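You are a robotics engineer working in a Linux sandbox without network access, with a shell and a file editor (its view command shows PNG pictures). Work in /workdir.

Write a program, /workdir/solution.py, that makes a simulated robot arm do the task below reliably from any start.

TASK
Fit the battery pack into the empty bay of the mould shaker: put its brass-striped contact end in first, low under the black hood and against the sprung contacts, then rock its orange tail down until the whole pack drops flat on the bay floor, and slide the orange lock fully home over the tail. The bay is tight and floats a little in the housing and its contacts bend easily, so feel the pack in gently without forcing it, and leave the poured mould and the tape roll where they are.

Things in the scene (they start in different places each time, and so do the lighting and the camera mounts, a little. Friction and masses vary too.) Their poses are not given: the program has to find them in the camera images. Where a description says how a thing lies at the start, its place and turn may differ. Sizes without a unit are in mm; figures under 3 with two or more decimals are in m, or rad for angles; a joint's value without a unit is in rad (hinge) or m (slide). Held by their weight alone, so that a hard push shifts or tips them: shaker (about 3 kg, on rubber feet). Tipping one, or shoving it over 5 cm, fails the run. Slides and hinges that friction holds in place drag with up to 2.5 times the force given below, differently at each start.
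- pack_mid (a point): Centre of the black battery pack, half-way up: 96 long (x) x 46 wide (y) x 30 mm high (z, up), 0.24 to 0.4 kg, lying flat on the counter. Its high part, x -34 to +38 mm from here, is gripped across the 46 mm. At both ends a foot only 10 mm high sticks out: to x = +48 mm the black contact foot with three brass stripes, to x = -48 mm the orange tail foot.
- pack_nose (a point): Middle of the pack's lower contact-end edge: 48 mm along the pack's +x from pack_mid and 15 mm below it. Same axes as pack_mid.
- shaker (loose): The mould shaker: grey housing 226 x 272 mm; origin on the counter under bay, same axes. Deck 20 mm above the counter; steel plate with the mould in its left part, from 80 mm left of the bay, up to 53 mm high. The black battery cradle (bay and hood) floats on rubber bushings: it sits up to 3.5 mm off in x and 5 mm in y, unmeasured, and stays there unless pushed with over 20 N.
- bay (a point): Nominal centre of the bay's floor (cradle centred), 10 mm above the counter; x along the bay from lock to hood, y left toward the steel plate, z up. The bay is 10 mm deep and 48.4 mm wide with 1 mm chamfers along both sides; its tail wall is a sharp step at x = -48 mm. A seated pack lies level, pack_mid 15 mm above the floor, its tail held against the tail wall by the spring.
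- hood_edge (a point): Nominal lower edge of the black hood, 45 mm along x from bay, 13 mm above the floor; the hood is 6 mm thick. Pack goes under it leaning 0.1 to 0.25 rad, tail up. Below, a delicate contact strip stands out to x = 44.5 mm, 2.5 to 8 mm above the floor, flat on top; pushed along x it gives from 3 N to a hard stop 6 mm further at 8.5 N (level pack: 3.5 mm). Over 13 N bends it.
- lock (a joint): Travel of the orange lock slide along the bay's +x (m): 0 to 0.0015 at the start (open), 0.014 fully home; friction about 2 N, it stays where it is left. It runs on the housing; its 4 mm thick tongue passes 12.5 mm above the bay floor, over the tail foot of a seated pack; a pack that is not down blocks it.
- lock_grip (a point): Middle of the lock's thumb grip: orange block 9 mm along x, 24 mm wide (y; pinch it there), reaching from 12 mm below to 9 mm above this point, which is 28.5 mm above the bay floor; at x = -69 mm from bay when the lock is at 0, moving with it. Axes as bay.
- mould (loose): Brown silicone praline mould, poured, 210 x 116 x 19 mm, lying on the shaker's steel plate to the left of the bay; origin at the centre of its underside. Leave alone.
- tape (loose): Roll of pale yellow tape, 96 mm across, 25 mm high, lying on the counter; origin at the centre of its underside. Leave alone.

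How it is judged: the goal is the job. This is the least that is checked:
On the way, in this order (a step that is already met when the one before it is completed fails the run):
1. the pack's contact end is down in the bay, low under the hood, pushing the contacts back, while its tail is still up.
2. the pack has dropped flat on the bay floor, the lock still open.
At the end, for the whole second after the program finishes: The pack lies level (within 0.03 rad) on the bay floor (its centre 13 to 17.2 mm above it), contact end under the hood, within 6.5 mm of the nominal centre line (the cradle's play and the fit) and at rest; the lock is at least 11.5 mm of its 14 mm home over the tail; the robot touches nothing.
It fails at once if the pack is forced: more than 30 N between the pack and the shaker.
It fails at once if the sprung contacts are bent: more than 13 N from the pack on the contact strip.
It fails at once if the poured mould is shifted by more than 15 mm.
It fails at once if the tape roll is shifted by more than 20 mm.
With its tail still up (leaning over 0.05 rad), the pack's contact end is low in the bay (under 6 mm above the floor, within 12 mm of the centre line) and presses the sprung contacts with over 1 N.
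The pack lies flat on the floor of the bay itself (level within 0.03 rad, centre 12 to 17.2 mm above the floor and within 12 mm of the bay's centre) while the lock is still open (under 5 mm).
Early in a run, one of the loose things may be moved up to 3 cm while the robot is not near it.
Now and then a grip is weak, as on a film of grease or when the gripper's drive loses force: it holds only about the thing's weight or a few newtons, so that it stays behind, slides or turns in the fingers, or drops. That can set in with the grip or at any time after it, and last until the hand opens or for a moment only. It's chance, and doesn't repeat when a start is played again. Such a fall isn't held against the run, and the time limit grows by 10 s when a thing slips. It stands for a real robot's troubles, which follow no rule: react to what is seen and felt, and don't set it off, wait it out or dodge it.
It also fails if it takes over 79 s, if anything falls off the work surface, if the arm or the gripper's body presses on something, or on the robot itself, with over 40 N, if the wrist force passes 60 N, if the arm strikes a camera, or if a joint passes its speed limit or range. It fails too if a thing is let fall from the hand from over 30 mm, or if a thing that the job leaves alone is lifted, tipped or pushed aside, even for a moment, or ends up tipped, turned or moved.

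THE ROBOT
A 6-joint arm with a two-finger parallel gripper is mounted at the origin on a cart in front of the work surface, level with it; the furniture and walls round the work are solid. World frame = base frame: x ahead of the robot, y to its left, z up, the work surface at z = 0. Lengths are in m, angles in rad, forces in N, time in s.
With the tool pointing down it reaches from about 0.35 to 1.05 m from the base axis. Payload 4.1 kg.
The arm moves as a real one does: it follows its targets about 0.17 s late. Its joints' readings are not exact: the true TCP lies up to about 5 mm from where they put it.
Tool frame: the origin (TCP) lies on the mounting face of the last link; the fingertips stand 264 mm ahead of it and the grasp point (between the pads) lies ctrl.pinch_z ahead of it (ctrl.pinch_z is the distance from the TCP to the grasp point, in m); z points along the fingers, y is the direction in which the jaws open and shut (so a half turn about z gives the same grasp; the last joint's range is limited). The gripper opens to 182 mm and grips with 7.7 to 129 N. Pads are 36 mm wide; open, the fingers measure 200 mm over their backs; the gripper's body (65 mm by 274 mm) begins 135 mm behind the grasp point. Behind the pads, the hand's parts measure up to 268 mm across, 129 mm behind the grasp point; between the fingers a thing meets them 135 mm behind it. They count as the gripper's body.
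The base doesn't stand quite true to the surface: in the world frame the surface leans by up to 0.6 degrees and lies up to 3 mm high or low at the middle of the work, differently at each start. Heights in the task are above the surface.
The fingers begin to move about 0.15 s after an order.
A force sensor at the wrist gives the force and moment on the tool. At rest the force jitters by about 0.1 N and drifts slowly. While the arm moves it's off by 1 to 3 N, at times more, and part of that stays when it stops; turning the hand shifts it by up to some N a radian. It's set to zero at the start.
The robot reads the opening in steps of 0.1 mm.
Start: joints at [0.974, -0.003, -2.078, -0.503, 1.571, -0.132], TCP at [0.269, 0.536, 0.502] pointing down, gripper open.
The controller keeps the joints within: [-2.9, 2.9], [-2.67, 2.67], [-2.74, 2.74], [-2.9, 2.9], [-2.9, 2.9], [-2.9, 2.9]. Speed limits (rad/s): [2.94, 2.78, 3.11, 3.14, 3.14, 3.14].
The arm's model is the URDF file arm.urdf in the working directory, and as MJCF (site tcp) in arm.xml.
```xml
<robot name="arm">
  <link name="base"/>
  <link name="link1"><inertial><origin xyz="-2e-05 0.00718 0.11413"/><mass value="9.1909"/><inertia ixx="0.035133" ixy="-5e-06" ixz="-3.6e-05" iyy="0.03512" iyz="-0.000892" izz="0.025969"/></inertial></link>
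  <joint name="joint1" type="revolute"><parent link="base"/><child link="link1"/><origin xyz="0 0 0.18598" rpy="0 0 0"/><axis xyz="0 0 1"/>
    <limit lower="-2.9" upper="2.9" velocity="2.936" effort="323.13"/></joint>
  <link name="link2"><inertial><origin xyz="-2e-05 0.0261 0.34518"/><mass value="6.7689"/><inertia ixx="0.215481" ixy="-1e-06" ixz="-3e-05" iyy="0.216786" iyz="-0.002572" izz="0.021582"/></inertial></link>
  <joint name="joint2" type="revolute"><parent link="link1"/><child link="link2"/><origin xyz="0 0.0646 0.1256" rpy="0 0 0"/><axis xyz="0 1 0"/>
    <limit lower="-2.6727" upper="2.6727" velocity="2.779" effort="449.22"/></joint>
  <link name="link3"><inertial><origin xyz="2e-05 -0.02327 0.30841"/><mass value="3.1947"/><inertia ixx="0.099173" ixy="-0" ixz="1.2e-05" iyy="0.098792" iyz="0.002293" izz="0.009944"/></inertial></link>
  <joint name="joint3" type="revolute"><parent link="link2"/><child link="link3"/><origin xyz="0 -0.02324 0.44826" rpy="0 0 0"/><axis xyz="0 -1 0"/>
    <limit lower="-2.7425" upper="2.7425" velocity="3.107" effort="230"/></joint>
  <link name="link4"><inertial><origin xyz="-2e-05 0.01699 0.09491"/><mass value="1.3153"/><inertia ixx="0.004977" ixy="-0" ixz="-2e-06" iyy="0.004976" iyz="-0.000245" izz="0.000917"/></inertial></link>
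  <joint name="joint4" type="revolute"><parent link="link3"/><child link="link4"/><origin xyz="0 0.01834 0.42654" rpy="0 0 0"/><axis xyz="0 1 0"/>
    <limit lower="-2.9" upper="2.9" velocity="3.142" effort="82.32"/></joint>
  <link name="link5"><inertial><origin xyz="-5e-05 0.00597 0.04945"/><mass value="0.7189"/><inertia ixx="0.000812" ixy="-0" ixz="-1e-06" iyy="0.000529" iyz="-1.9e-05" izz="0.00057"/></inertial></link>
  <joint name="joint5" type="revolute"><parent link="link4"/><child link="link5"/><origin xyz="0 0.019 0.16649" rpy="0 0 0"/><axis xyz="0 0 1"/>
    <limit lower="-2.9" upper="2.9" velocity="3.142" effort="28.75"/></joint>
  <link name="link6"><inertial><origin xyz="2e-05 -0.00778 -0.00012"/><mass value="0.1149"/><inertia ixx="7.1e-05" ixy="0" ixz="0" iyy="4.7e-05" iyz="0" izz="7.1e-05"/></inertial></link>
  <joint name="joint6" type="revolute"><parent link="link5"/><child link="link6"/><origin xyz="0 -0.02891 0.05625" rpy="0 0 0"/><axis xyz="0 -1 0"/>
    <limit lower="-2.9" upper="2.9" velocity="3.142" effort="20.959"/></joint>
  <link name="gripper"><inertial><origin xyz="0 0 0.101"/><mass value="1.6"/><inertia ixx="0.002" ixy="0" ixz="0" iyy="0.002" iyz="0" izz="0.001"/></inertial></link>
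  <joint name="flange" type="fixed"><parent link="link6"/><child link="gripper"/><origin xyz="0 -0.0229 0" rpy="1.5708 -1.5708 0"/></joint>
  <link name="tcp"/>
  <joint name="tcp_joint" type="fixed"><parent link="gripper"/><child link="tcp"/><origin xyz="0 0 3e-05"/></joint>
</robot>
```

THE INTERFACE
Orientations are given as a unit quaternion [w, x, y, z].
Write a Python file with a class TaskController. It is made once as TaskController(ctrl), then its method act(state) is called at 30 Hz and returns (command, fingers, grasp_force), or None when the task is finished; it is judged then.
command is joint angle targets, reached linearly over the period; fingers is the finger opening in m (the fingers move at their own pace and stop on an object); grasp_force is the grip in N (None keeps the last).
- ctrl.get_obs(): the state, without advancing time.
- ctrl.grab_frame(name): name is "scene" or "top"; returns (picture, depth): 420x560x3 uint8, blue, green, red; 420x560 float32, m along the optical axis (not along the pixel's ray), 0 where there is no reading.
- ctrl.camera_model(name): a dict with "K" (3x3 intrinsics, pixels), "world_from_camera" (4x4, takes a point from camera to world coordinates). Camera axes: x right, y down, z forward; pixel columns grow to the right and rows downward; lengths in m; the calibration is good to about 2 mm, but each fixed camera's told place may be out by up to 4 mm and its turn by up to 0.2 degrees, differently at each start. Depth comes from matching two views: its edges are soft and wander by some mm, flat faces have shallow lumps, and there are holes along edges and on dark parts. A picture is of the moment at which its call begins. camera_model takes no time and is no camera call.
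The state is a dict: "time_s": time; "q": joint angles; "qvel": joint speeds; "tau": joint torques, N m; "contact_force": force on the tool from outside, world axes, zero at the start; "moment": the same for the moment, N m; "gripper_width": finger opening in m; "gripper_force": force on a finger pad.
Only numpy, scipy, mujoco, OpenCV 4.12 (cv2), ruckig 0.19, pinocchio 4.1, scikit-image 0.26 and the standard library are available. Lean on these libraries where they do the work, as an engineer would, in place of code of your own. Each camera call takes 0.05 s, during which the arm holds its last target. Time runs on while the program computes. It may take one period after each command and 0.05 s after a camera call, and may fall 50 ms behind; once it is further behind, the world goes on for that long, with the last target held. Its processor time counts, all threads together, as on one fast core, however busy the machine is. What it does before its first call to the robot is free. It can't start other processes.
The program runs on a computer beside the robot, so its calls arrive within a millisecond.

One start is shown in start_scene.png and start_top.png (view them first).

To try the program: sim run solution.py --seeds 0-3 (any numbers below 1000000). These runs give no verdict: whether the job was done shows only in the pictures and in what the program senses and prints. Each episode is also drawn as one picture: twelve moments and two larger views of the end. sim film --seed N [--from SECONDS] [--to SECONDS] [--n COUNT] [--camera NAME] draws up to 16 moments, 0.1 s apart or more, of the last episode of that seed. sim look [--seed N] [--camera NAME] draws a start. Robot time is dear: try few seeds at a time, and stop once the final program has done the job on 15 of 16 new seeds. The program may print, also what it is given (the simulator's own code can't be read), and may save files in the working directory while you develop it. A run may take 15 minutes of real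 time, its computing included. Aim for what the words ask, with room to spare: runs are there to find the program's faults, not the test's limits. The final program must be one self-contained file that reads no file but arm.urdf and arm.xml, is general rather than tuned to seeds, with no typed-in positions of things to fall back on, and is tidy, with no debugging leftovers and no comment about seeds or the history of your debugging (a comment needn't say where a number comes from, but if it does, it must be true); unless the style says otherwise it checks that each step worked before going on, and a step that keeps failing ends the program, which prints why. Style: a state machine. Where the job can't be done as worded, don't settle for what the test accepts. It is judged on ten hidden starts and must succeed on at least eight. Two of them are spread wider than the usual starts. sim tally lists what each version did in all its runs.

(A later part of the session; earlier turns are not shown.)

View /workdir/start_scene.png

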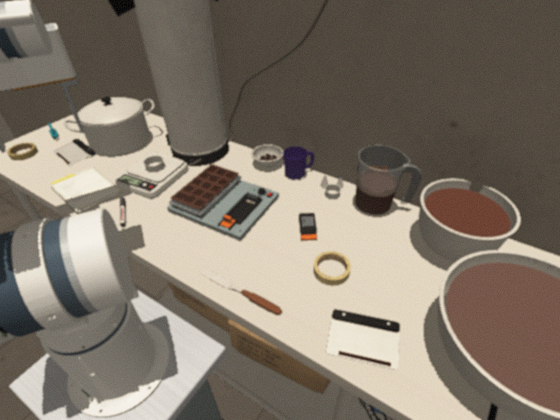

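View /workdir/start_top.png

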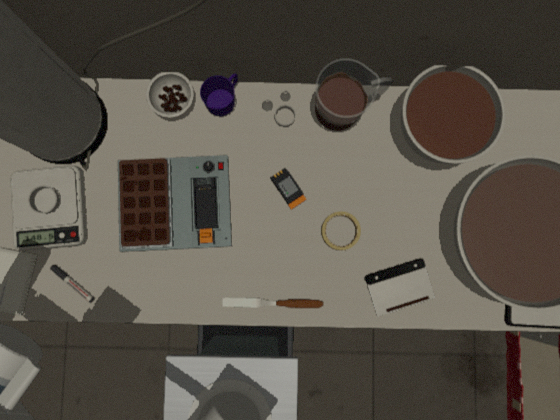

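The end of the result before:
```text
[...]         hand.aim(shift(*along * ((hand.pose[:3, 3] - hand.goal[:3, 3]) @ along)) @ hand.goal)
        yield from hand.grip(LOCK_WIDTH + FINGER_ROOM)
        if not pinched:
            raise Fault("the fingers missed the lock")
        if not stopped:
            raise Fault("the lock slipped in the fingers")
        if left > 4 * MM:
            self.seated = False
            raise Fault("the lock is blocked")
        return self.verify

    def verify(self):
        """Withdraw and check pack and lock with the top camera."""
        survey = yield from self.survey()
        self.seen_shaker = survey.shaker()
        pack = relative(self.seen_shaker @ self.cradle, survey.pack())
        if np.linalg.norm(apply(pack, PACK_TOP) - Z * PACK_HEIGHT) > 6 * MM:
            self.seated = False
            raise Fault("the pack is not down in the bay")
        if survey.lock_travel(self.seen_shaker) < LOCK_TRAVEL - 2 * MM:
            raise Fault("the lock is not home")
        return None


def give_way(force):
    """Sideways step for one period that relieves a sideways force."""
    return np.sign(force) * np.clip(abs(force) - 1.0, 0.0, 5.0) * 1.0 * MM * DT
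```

```bash
cd /workdir && python -c "
import cv2,numpy as np,glob
fs=sorted(glob.glob('looks/t*.png'))
im=cv2.imread(fs[0]);print(im.shape)
ims=[cv2.imread(f) for f in ['looks/t100.png','looks/t209.png','looks/t217.png','looks/t222.png','looks/t200.png','looks/t205.png']]
ims=[cv2.resize(i,(560,420)) for i in ims]
cv2.imwrite('pics/z.png',np.vstack([np.hstack(ims[:3]),np.hstack(ims[3:])]))
"; cat dev/cap.py; cat dev/ts.py; python -c "
import pickle
d=pickle.load(open('data/fr_374756.pkl','rb'));print(type(d), d.keys() if hasattr(d,'keys') else len(d))"; cat dev/fr.py dev/wrap.py
```

View /workdir/pics/z.png

```text
(420, 560, 3)
import numpy as np, pickle, time, os
class TaskController:
    def __init__(s, ctrl):
        s.c=ctrl
        print(ctrl.pinch_z, [a for a in dir(ctrl) if not a.startswith('_')])
    def act(s, st):
        d={'st':st}
        for n in ('top','scene'):
            d[n]=[s.c.grab_frame(n) for i in range(6)]
            d[n+'_m']=s.c.camera_model(n)
        print(st, d['top_m'], d['scene_m'])
        k=len(os.listdir('/workdir/data'))
        pickle.dump(d,open('/workdir/data/cap_%d.pkl'%int(abs(d['top_m']['world_from_camera'][0,3])*1e6),'wb'))
        return None
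import pickle,glob
exec(open('solution.py').read())
class C:
    def __init__(s,fr,m):s.fr=list(fr);s.m=m
    def grab_frame(s,n):return s.fr.pop(0)
    def camera_model(s,n):return s.m[n]
fr,m=pickle.load(open('data/fr_400673.pkl','rb'));log,bay=pickle.load(open('data/run_400673.pkl','rb'))
G={}
for n,t,f in fr:G.setdefault((n,round(t,1)),[]).append(f)
sv=Survey(View(C(G['top',18.6],m),'top',3));sh=sv.shaker();p=sv.pack();ce=np.array([-4.6,-2.1,-2])*MM
for (n,t),f in G.items():
    if n=='scene':
        v=View(C(f,m),n,2);sw=apply(sh,SWITCH_TOP);tl=apply(p,TAIL_TOP)
        if t>23:tl=apply(min(log,key=lambda l:abs(l[0]['time_s']-t+.05))[2]@np.linalg.inv(GRASP),TAIL_TOP)-ce
        print(t,((v.spot(sw)-sw)*1e3).round(1),((v.spot(tl)-tl)*1e3).round(1))
for f in sorted(glob.glob('data/cap*')):
    d=pickle.load(open(f,'rb'));m={n:d[n+'_m'] for n in('top','scene')};sv=Survey(View(C(d['top'],m),'top',3));sh=sv.shaker();p=sv.pack()
    c=C(d['scene'],m)
    for i in range(2):
        v=View(c,'scene',2);sw=apply(sh,SWITCH_TOP);tl=apply(p,TAIL_TOP);print(f,((v.spot(sw)-sw)*1e3).round(1),((v.spot(tl)-tl)*1e3).round(1),v.sample(v.channels['red'],np.array([v.spot(sw),v.spot(tl)])).round(2))
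<class 'tuple'> 2
import pickle,sys,cv2,numpy as np
fr,m=pickle.load(open('data/fr_%s.pkl'%sys.argv[1],'rb'));cam=sys.argv[2];seen={}
for n,t,f in fr:
    if n==cam:seen[t]=f
O=[]
for t,(I,D) in seen.items():
    sl=(slice(150,290),slice(190,390)) if cam=='scene' else (slice(120,260),slice(170,370))
    a=cv2.resize(I[sl],None,fx=3,fy=3,interpolation=cv2.INTER_CUBIC);cv2.putText(a,'%.1f'%t,(5,20),0,.7,(0,255,255),2);O.append(a)
while len(O)%3:O.append(O[0]*0)
cv2.imwrite('pics/f.png',np.vstack([np.hstack(O[i:i+3]) for i in range(0,len(O),3)]))

import pickle as _pk, sys as _sys
_Base=TaskController
_spot=View.spot
def _sp(self,p):
    r=_spot(self,p);print('   spot',None if r is None else ((r-p)*1e3).round(1));return r
View.spot=_sp
_feel=Hand.feel
def _fl(self,d,*a,**k):
    r=yield from _feel(self,d,*a,**k)
    c=_CUR[0];print('   feel %.1f'%self.state['time_s'],d.round(1),None if r is None else (apply(np.linalg.inv(c.bay if c.bay_felt else c.seen_shaker@c.cradle),r)*1e3).round(2));return r
Hand.feel=_fl
_CUR=[None];_FR=[]
_pack=Survey.pack
def _pa(self):
    r=_pack(self);sh=self.shaker() if False else None;c=_CUR[0]
    if c.seen_shaker is not None:
        b=relative(c.seen_shaker@c.cradle,r);print('   pack in bay',(b[:3,3]*1e3).round(1),Rotation.from_matrix(b[:3,:3]).as_rotvec().round(3))
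    return r
Survey.pack=_pa
_lt=Survey.lock_travel
def _l(self,sh):
    r=_lt(self,sh);print('   shaker',(sh[:3,3]*1e3).round(1),round(yaw_of(sh),4),'lock %.1f'%(r*1e3));return r
Survey.lock_travel=_l
_cn=_Base.correct_nose
def _c(self,e):print('   correct',(e*1e3).round(2),'y %.2f'%(self.nose[1]*1e3));_cn(self,e)
_Base.correct_nose=_c
class _Ctrl:
    def __init__(s,c):s.c=c
    def grab_frame(s,n):
        f=s.c.grab_frame(n);_FR.append((n,_CUR[0].hand.state['time_s'],f));return f
    def camera_model(s,n):return s.c.camera_model(n)
class TaskController(_Base):
    def __init__(s,ctrl):
        super().__init__(_Ctrl(ctrl));s.log=[];_CUR[0]=s;s.last=None;s.pk={};s.t0={}
    def act(s,st):
        r=super().act(st)
        g=s.machine.gi_yieldfrom;tag=g.__name__ if g else 'end'
        h=s.hand
        if r is not None and 'inject' in globals():r=inject(s,tag,st,r)
        ins=tag in('land','press_contacts','rock','release')
        inv=np.linalg.inv(s.in_hand) if ins else np.eye(4)
        st=dict(st);st['bias']=h.bias.copy();st['cmd']=None if r is None else r[0];st['act']=h.servo.activity;st['want']=h.joints
        s.log.append((st,h.goal@inv,h.pose@inv,tag))
        if tag!=s.last:s.seq=getattr(s,'seq',[])+[[tag,st['time_s'],np.zeros(3)]];s.last=tag
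        if s.cradle is not None:s.seq[-1][2]=np.maximum(s.seq[-1][2],abs(h.force()@s.seen_shaker[:3,:3]))
        if r is None or (st['time_s']>78 and len(s.log)%60==0):
            k=int(abs(s.ctrl.camera_model('top')['world_from_camera'][0,3])*1e6)
            print('   '+' | '.join('%s %.1f %s'%(a,b,c.round(0).astype(int)) for a,b,c in s.seq),'id',k)
            if s.camera_error is not None:print('   camerr',(s.camera_error[:3,3]*1e3).round(1),'cradle',(s.cradle[:2,3]*1e3).round(1))
            _pk.dump((s.log,s.bay if s.camera_error is not None else np.eye(4)),open('data/run_%d.pkl'%k,'wb'))
            _pk.dump((_FR[-26:],{n:s.ctrl.camera_model(n) for n in('top','scene')}),open('data/fr_%d.pkl'%k,'wb'))
        return r
```

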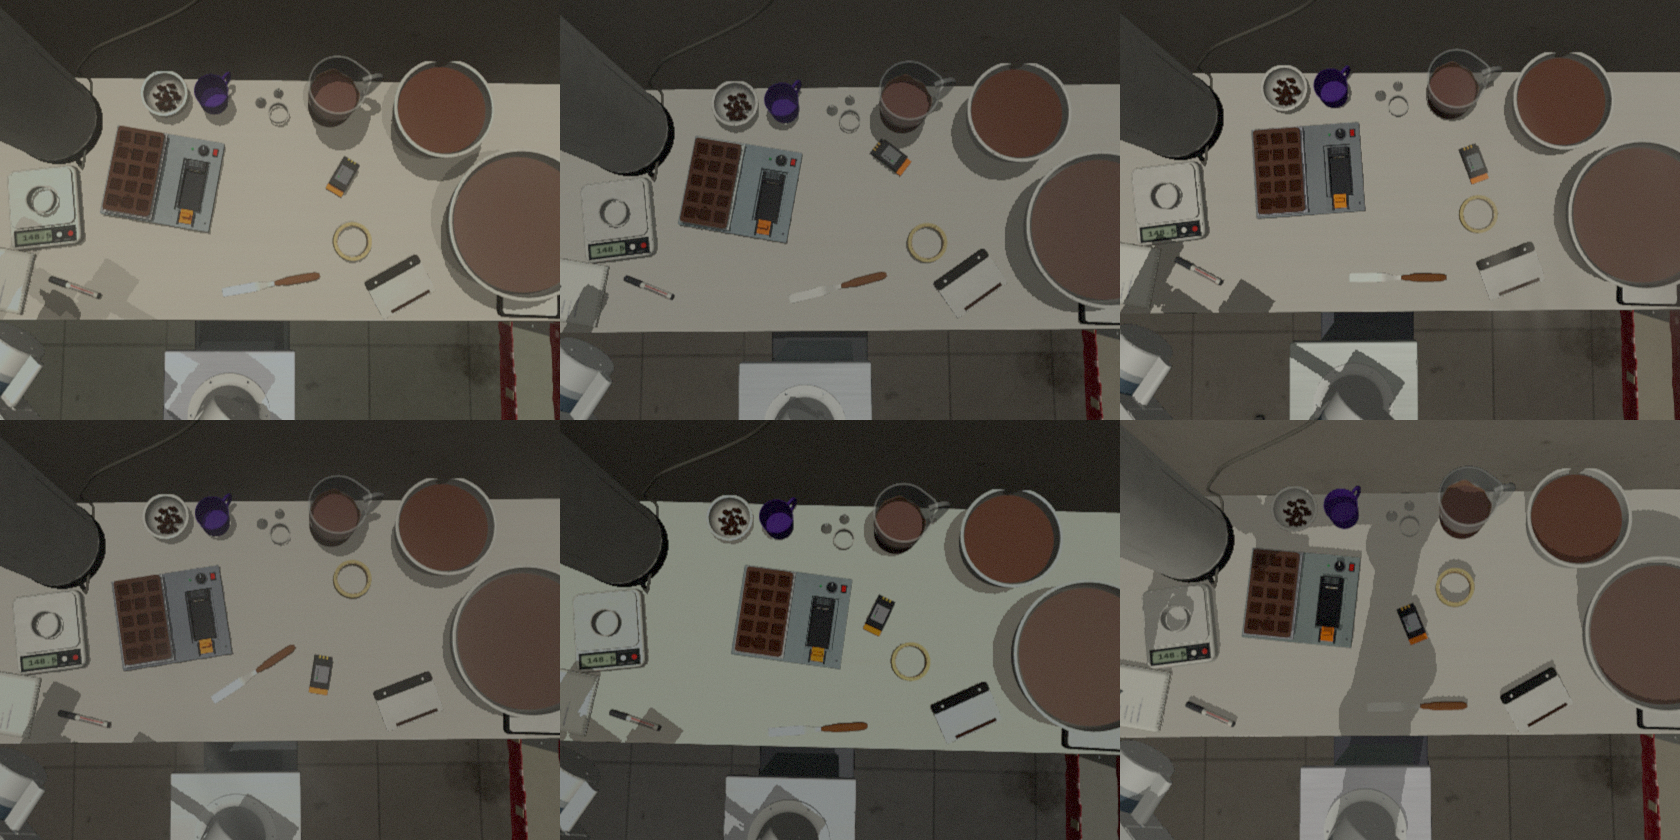

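```bash
cd /workdir && cat > dev/tc.py <<'E'
import cv2,numpy as np,glob
fs=sorted(glob.glob('looks/t*.png'));O=[]
for f in fs:
    I=cv2.imread(f).astype('f4')
    c=np.median(I[110:300,100:430].reshape(-1,3),0)
    J=I/c;b,g,r=cv2.split(J)
    o=np.minimum(r-g,g-b)
    e=cv2.erode(cv2.blur(o,(2,2)),np.ones((2,2),'u1'))[100:320,90:430]
    n,l,st,ce=cv2.connectedComponentsWithStats((e>0.09).astype('u1'))
    L=sorted([(round(float(e[l==i].max()),2),int(st[i,4])) for i in range(1,n)],reverse=True)[:6]
    print(f[6:10],c,L)
    O.append(np.clip(o[100:320,90:430]/0.4,0,1)*255)
cv2.imwrite('pics/z.png',np.vstack([np.hstack(O[i:i+5]) for i in range(0,40,5)]).astype('u1'))
E
python dev/tc.py
```

View /workdir/pics/z.png

```text
t100 [138. 154. 159.] [(0.31, 152), (0.28, 84), (0.11, 146)]
t200 [124. 137. 133.] [(0.37, 163), (0.32, 94), (0.2, 238), (0.1, 9), (0.1, 5), (0.1, 4)]
t201 [129. 136. 133.] [(0.3, 163), (0.2, 224), (0.2, 78), (0.09, 1), (0.09, 1)]
t202 [127. 140. 141.] [(0.49, 160), (0.49, 92), (0.18, 235), (0.11, 1), (0.1, 2), (0.1, 2)]
t203 [124. 139. 145.] [(0.54, 103), (0.53, 157), (0.18, 103), (0.11, 5), (0.1, 1), (0.09, 4)]
t204 [142. 153. 153.] [(0.49, 165), (0.48, 98), (0.19, 242), (0.09, 1)]
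t205 [123. 134. 138.] [(0.52, 168), (0.4, 90), (0.18, 235), (0.11, 1), (0.09, 1)]
t206 [134. 148. 153.] [(0.35, 155), (0.35, 83), (0.13, 199), (0.11, 2), (0.1, 2)]
t207 [124. 136. 138.] [(0.49, 168), (0.49, 97), (0.19, 231), (0.15, 2), (0.12, 3), (0.12, 3)]
t208 [136. 148. 152.] [(0.43, 88), (0.4, 163), (0.19, 227), (0.14, 8), (0.12, 3), (0.09, 1)]
t209 [120. 130. 132.] [(0.39, 160), (0.38, 86), (0.13, 172), (0.1, 11), (0.1, 1)]
t210 [119. 134. 141.] [(0.31, 149), (0.29, 98), (0.22, 236), (0.09, 1), (0.09, 1)]
t211 [120. 133. 140.] [(0.56, 168), (0.54, 91), (0.2, 227), (0.09, 1), (0.09, 1)]
t212 [121. 134. 139.] [(0.39, 155), (0.37, 92), (0.13, 171), (0.1, 1)]
t213 [123. 135. 139.] [(0.29, 152), (0.21, 77), (0.13, 186)]
t214 [134. 148. 152.] [(0.27, 146), (0.23, 89), (0.13, 191)]
t215 [130. 146. 152.] [(0.48, 168), (0.42, 98), (0.18, 249), (0.1, 1), (0.1, 1)]
t216 [127. 138. 143.] [(0.4, 165), (0.4, 95), (0.19, 226), (0.13, 2), (0.11, 2), (0.11, 1)]
t217 [130. 142. 146.] [(0.44, 162), (0.34, 83), (0.19, 223)]
t218 [128. 139. 140.] [(0.45, 172), (0.45, 98), (0.18, 239), (0.14, 2), (0.12, 2), (0.1, 3)]
t219 [132. 141. 138.] [(0.33, 158), (0.28, 80), (0.13, 112), (0.1, 1), (0.1, 1), (0.09, 1)]
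t220 [136. 153. 159.] [(0.43, 161), (0.39, 87), (0.12, 183), (0.1, 1)]
t221 [123. 133. 135.] [(0.37, 157), (0.35, 76), (0.13, 1), (0.13, 1), (0.12, 166), (0.09, 2)]
t222 [119. 130. 133.] [(0.33, 155), (0.28, 94), (0.11, 93), (0.11, 18)]
t223 [139. 153. 155.] [(0.49, 165), (0.48, 86), (0.18, 233), (0.12, 1), (0.1, 3), (0.1, 2)]
t224 [123. 141. 148.] [(0.41, 160), (0.39, 85), (0.14, 196), (0.11, 1), (0.09, 1)]
t225 [121. 135. 139.] [(0.35, 161), (0.33, 93), (0.19, 245)]
t226 [120. 141. 150.] [(0.32, 158), (0.27, 95), (0.14, 206), (0.11, 1)]
t227 [127. 139. 142.] [(0.44, 158), (0.4, 80), (0.13, 190), (0.11, 2), (0.11, 1), (0.1, 2)]
t228 [127. 141. 145.] [(0.41, 161), (0.37, 91), (0.15, 216), (0.12, 2), (0.09, 1)]
t229 [132. 151. 158.] [(0.44, 170), (0.38, 90), (0.15, 214), (0.11, 1)]
t230 [129. 143. 147.] [(0.37, 161), (0.29, 94), (0.19, 237)]
t231 [140. 151. 155.] [(0.42, 156), (0.4, 84), (0.13, 186)]
t232 [138. 150. 149.] [(0.37, 158), (0.35, 96), (0.2, 237), (0.09, 1)]
t233 [121. 135. 138.] [(0.49, 167), (0.49, 92), (0.2, 249), (0.12, 1), (0.1, 1), (0.1, 1)]
t234 [135. 144. 146.] [(0.55, 161), (0.55, 96), (0.19, 233)]
t235 [121. 137. 142.] [(0.39, 162), (0.39, 103), (0.14, 204), (0.1, 1)]
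t236 [142. 154. 156.] [(0.36, 157), (0.26, 93), (0.19, 215), (0.09, 1)]
t237 [137. 148. 150.] [(0.53, 100), (0.52, 173), (0.18, 244), (0.12, 2), (0.11, 3), (0.11, 1)]
t238 [122. 132. 133.] [(0.53, 101), (0.51, 173), (0.19, 248)]
```

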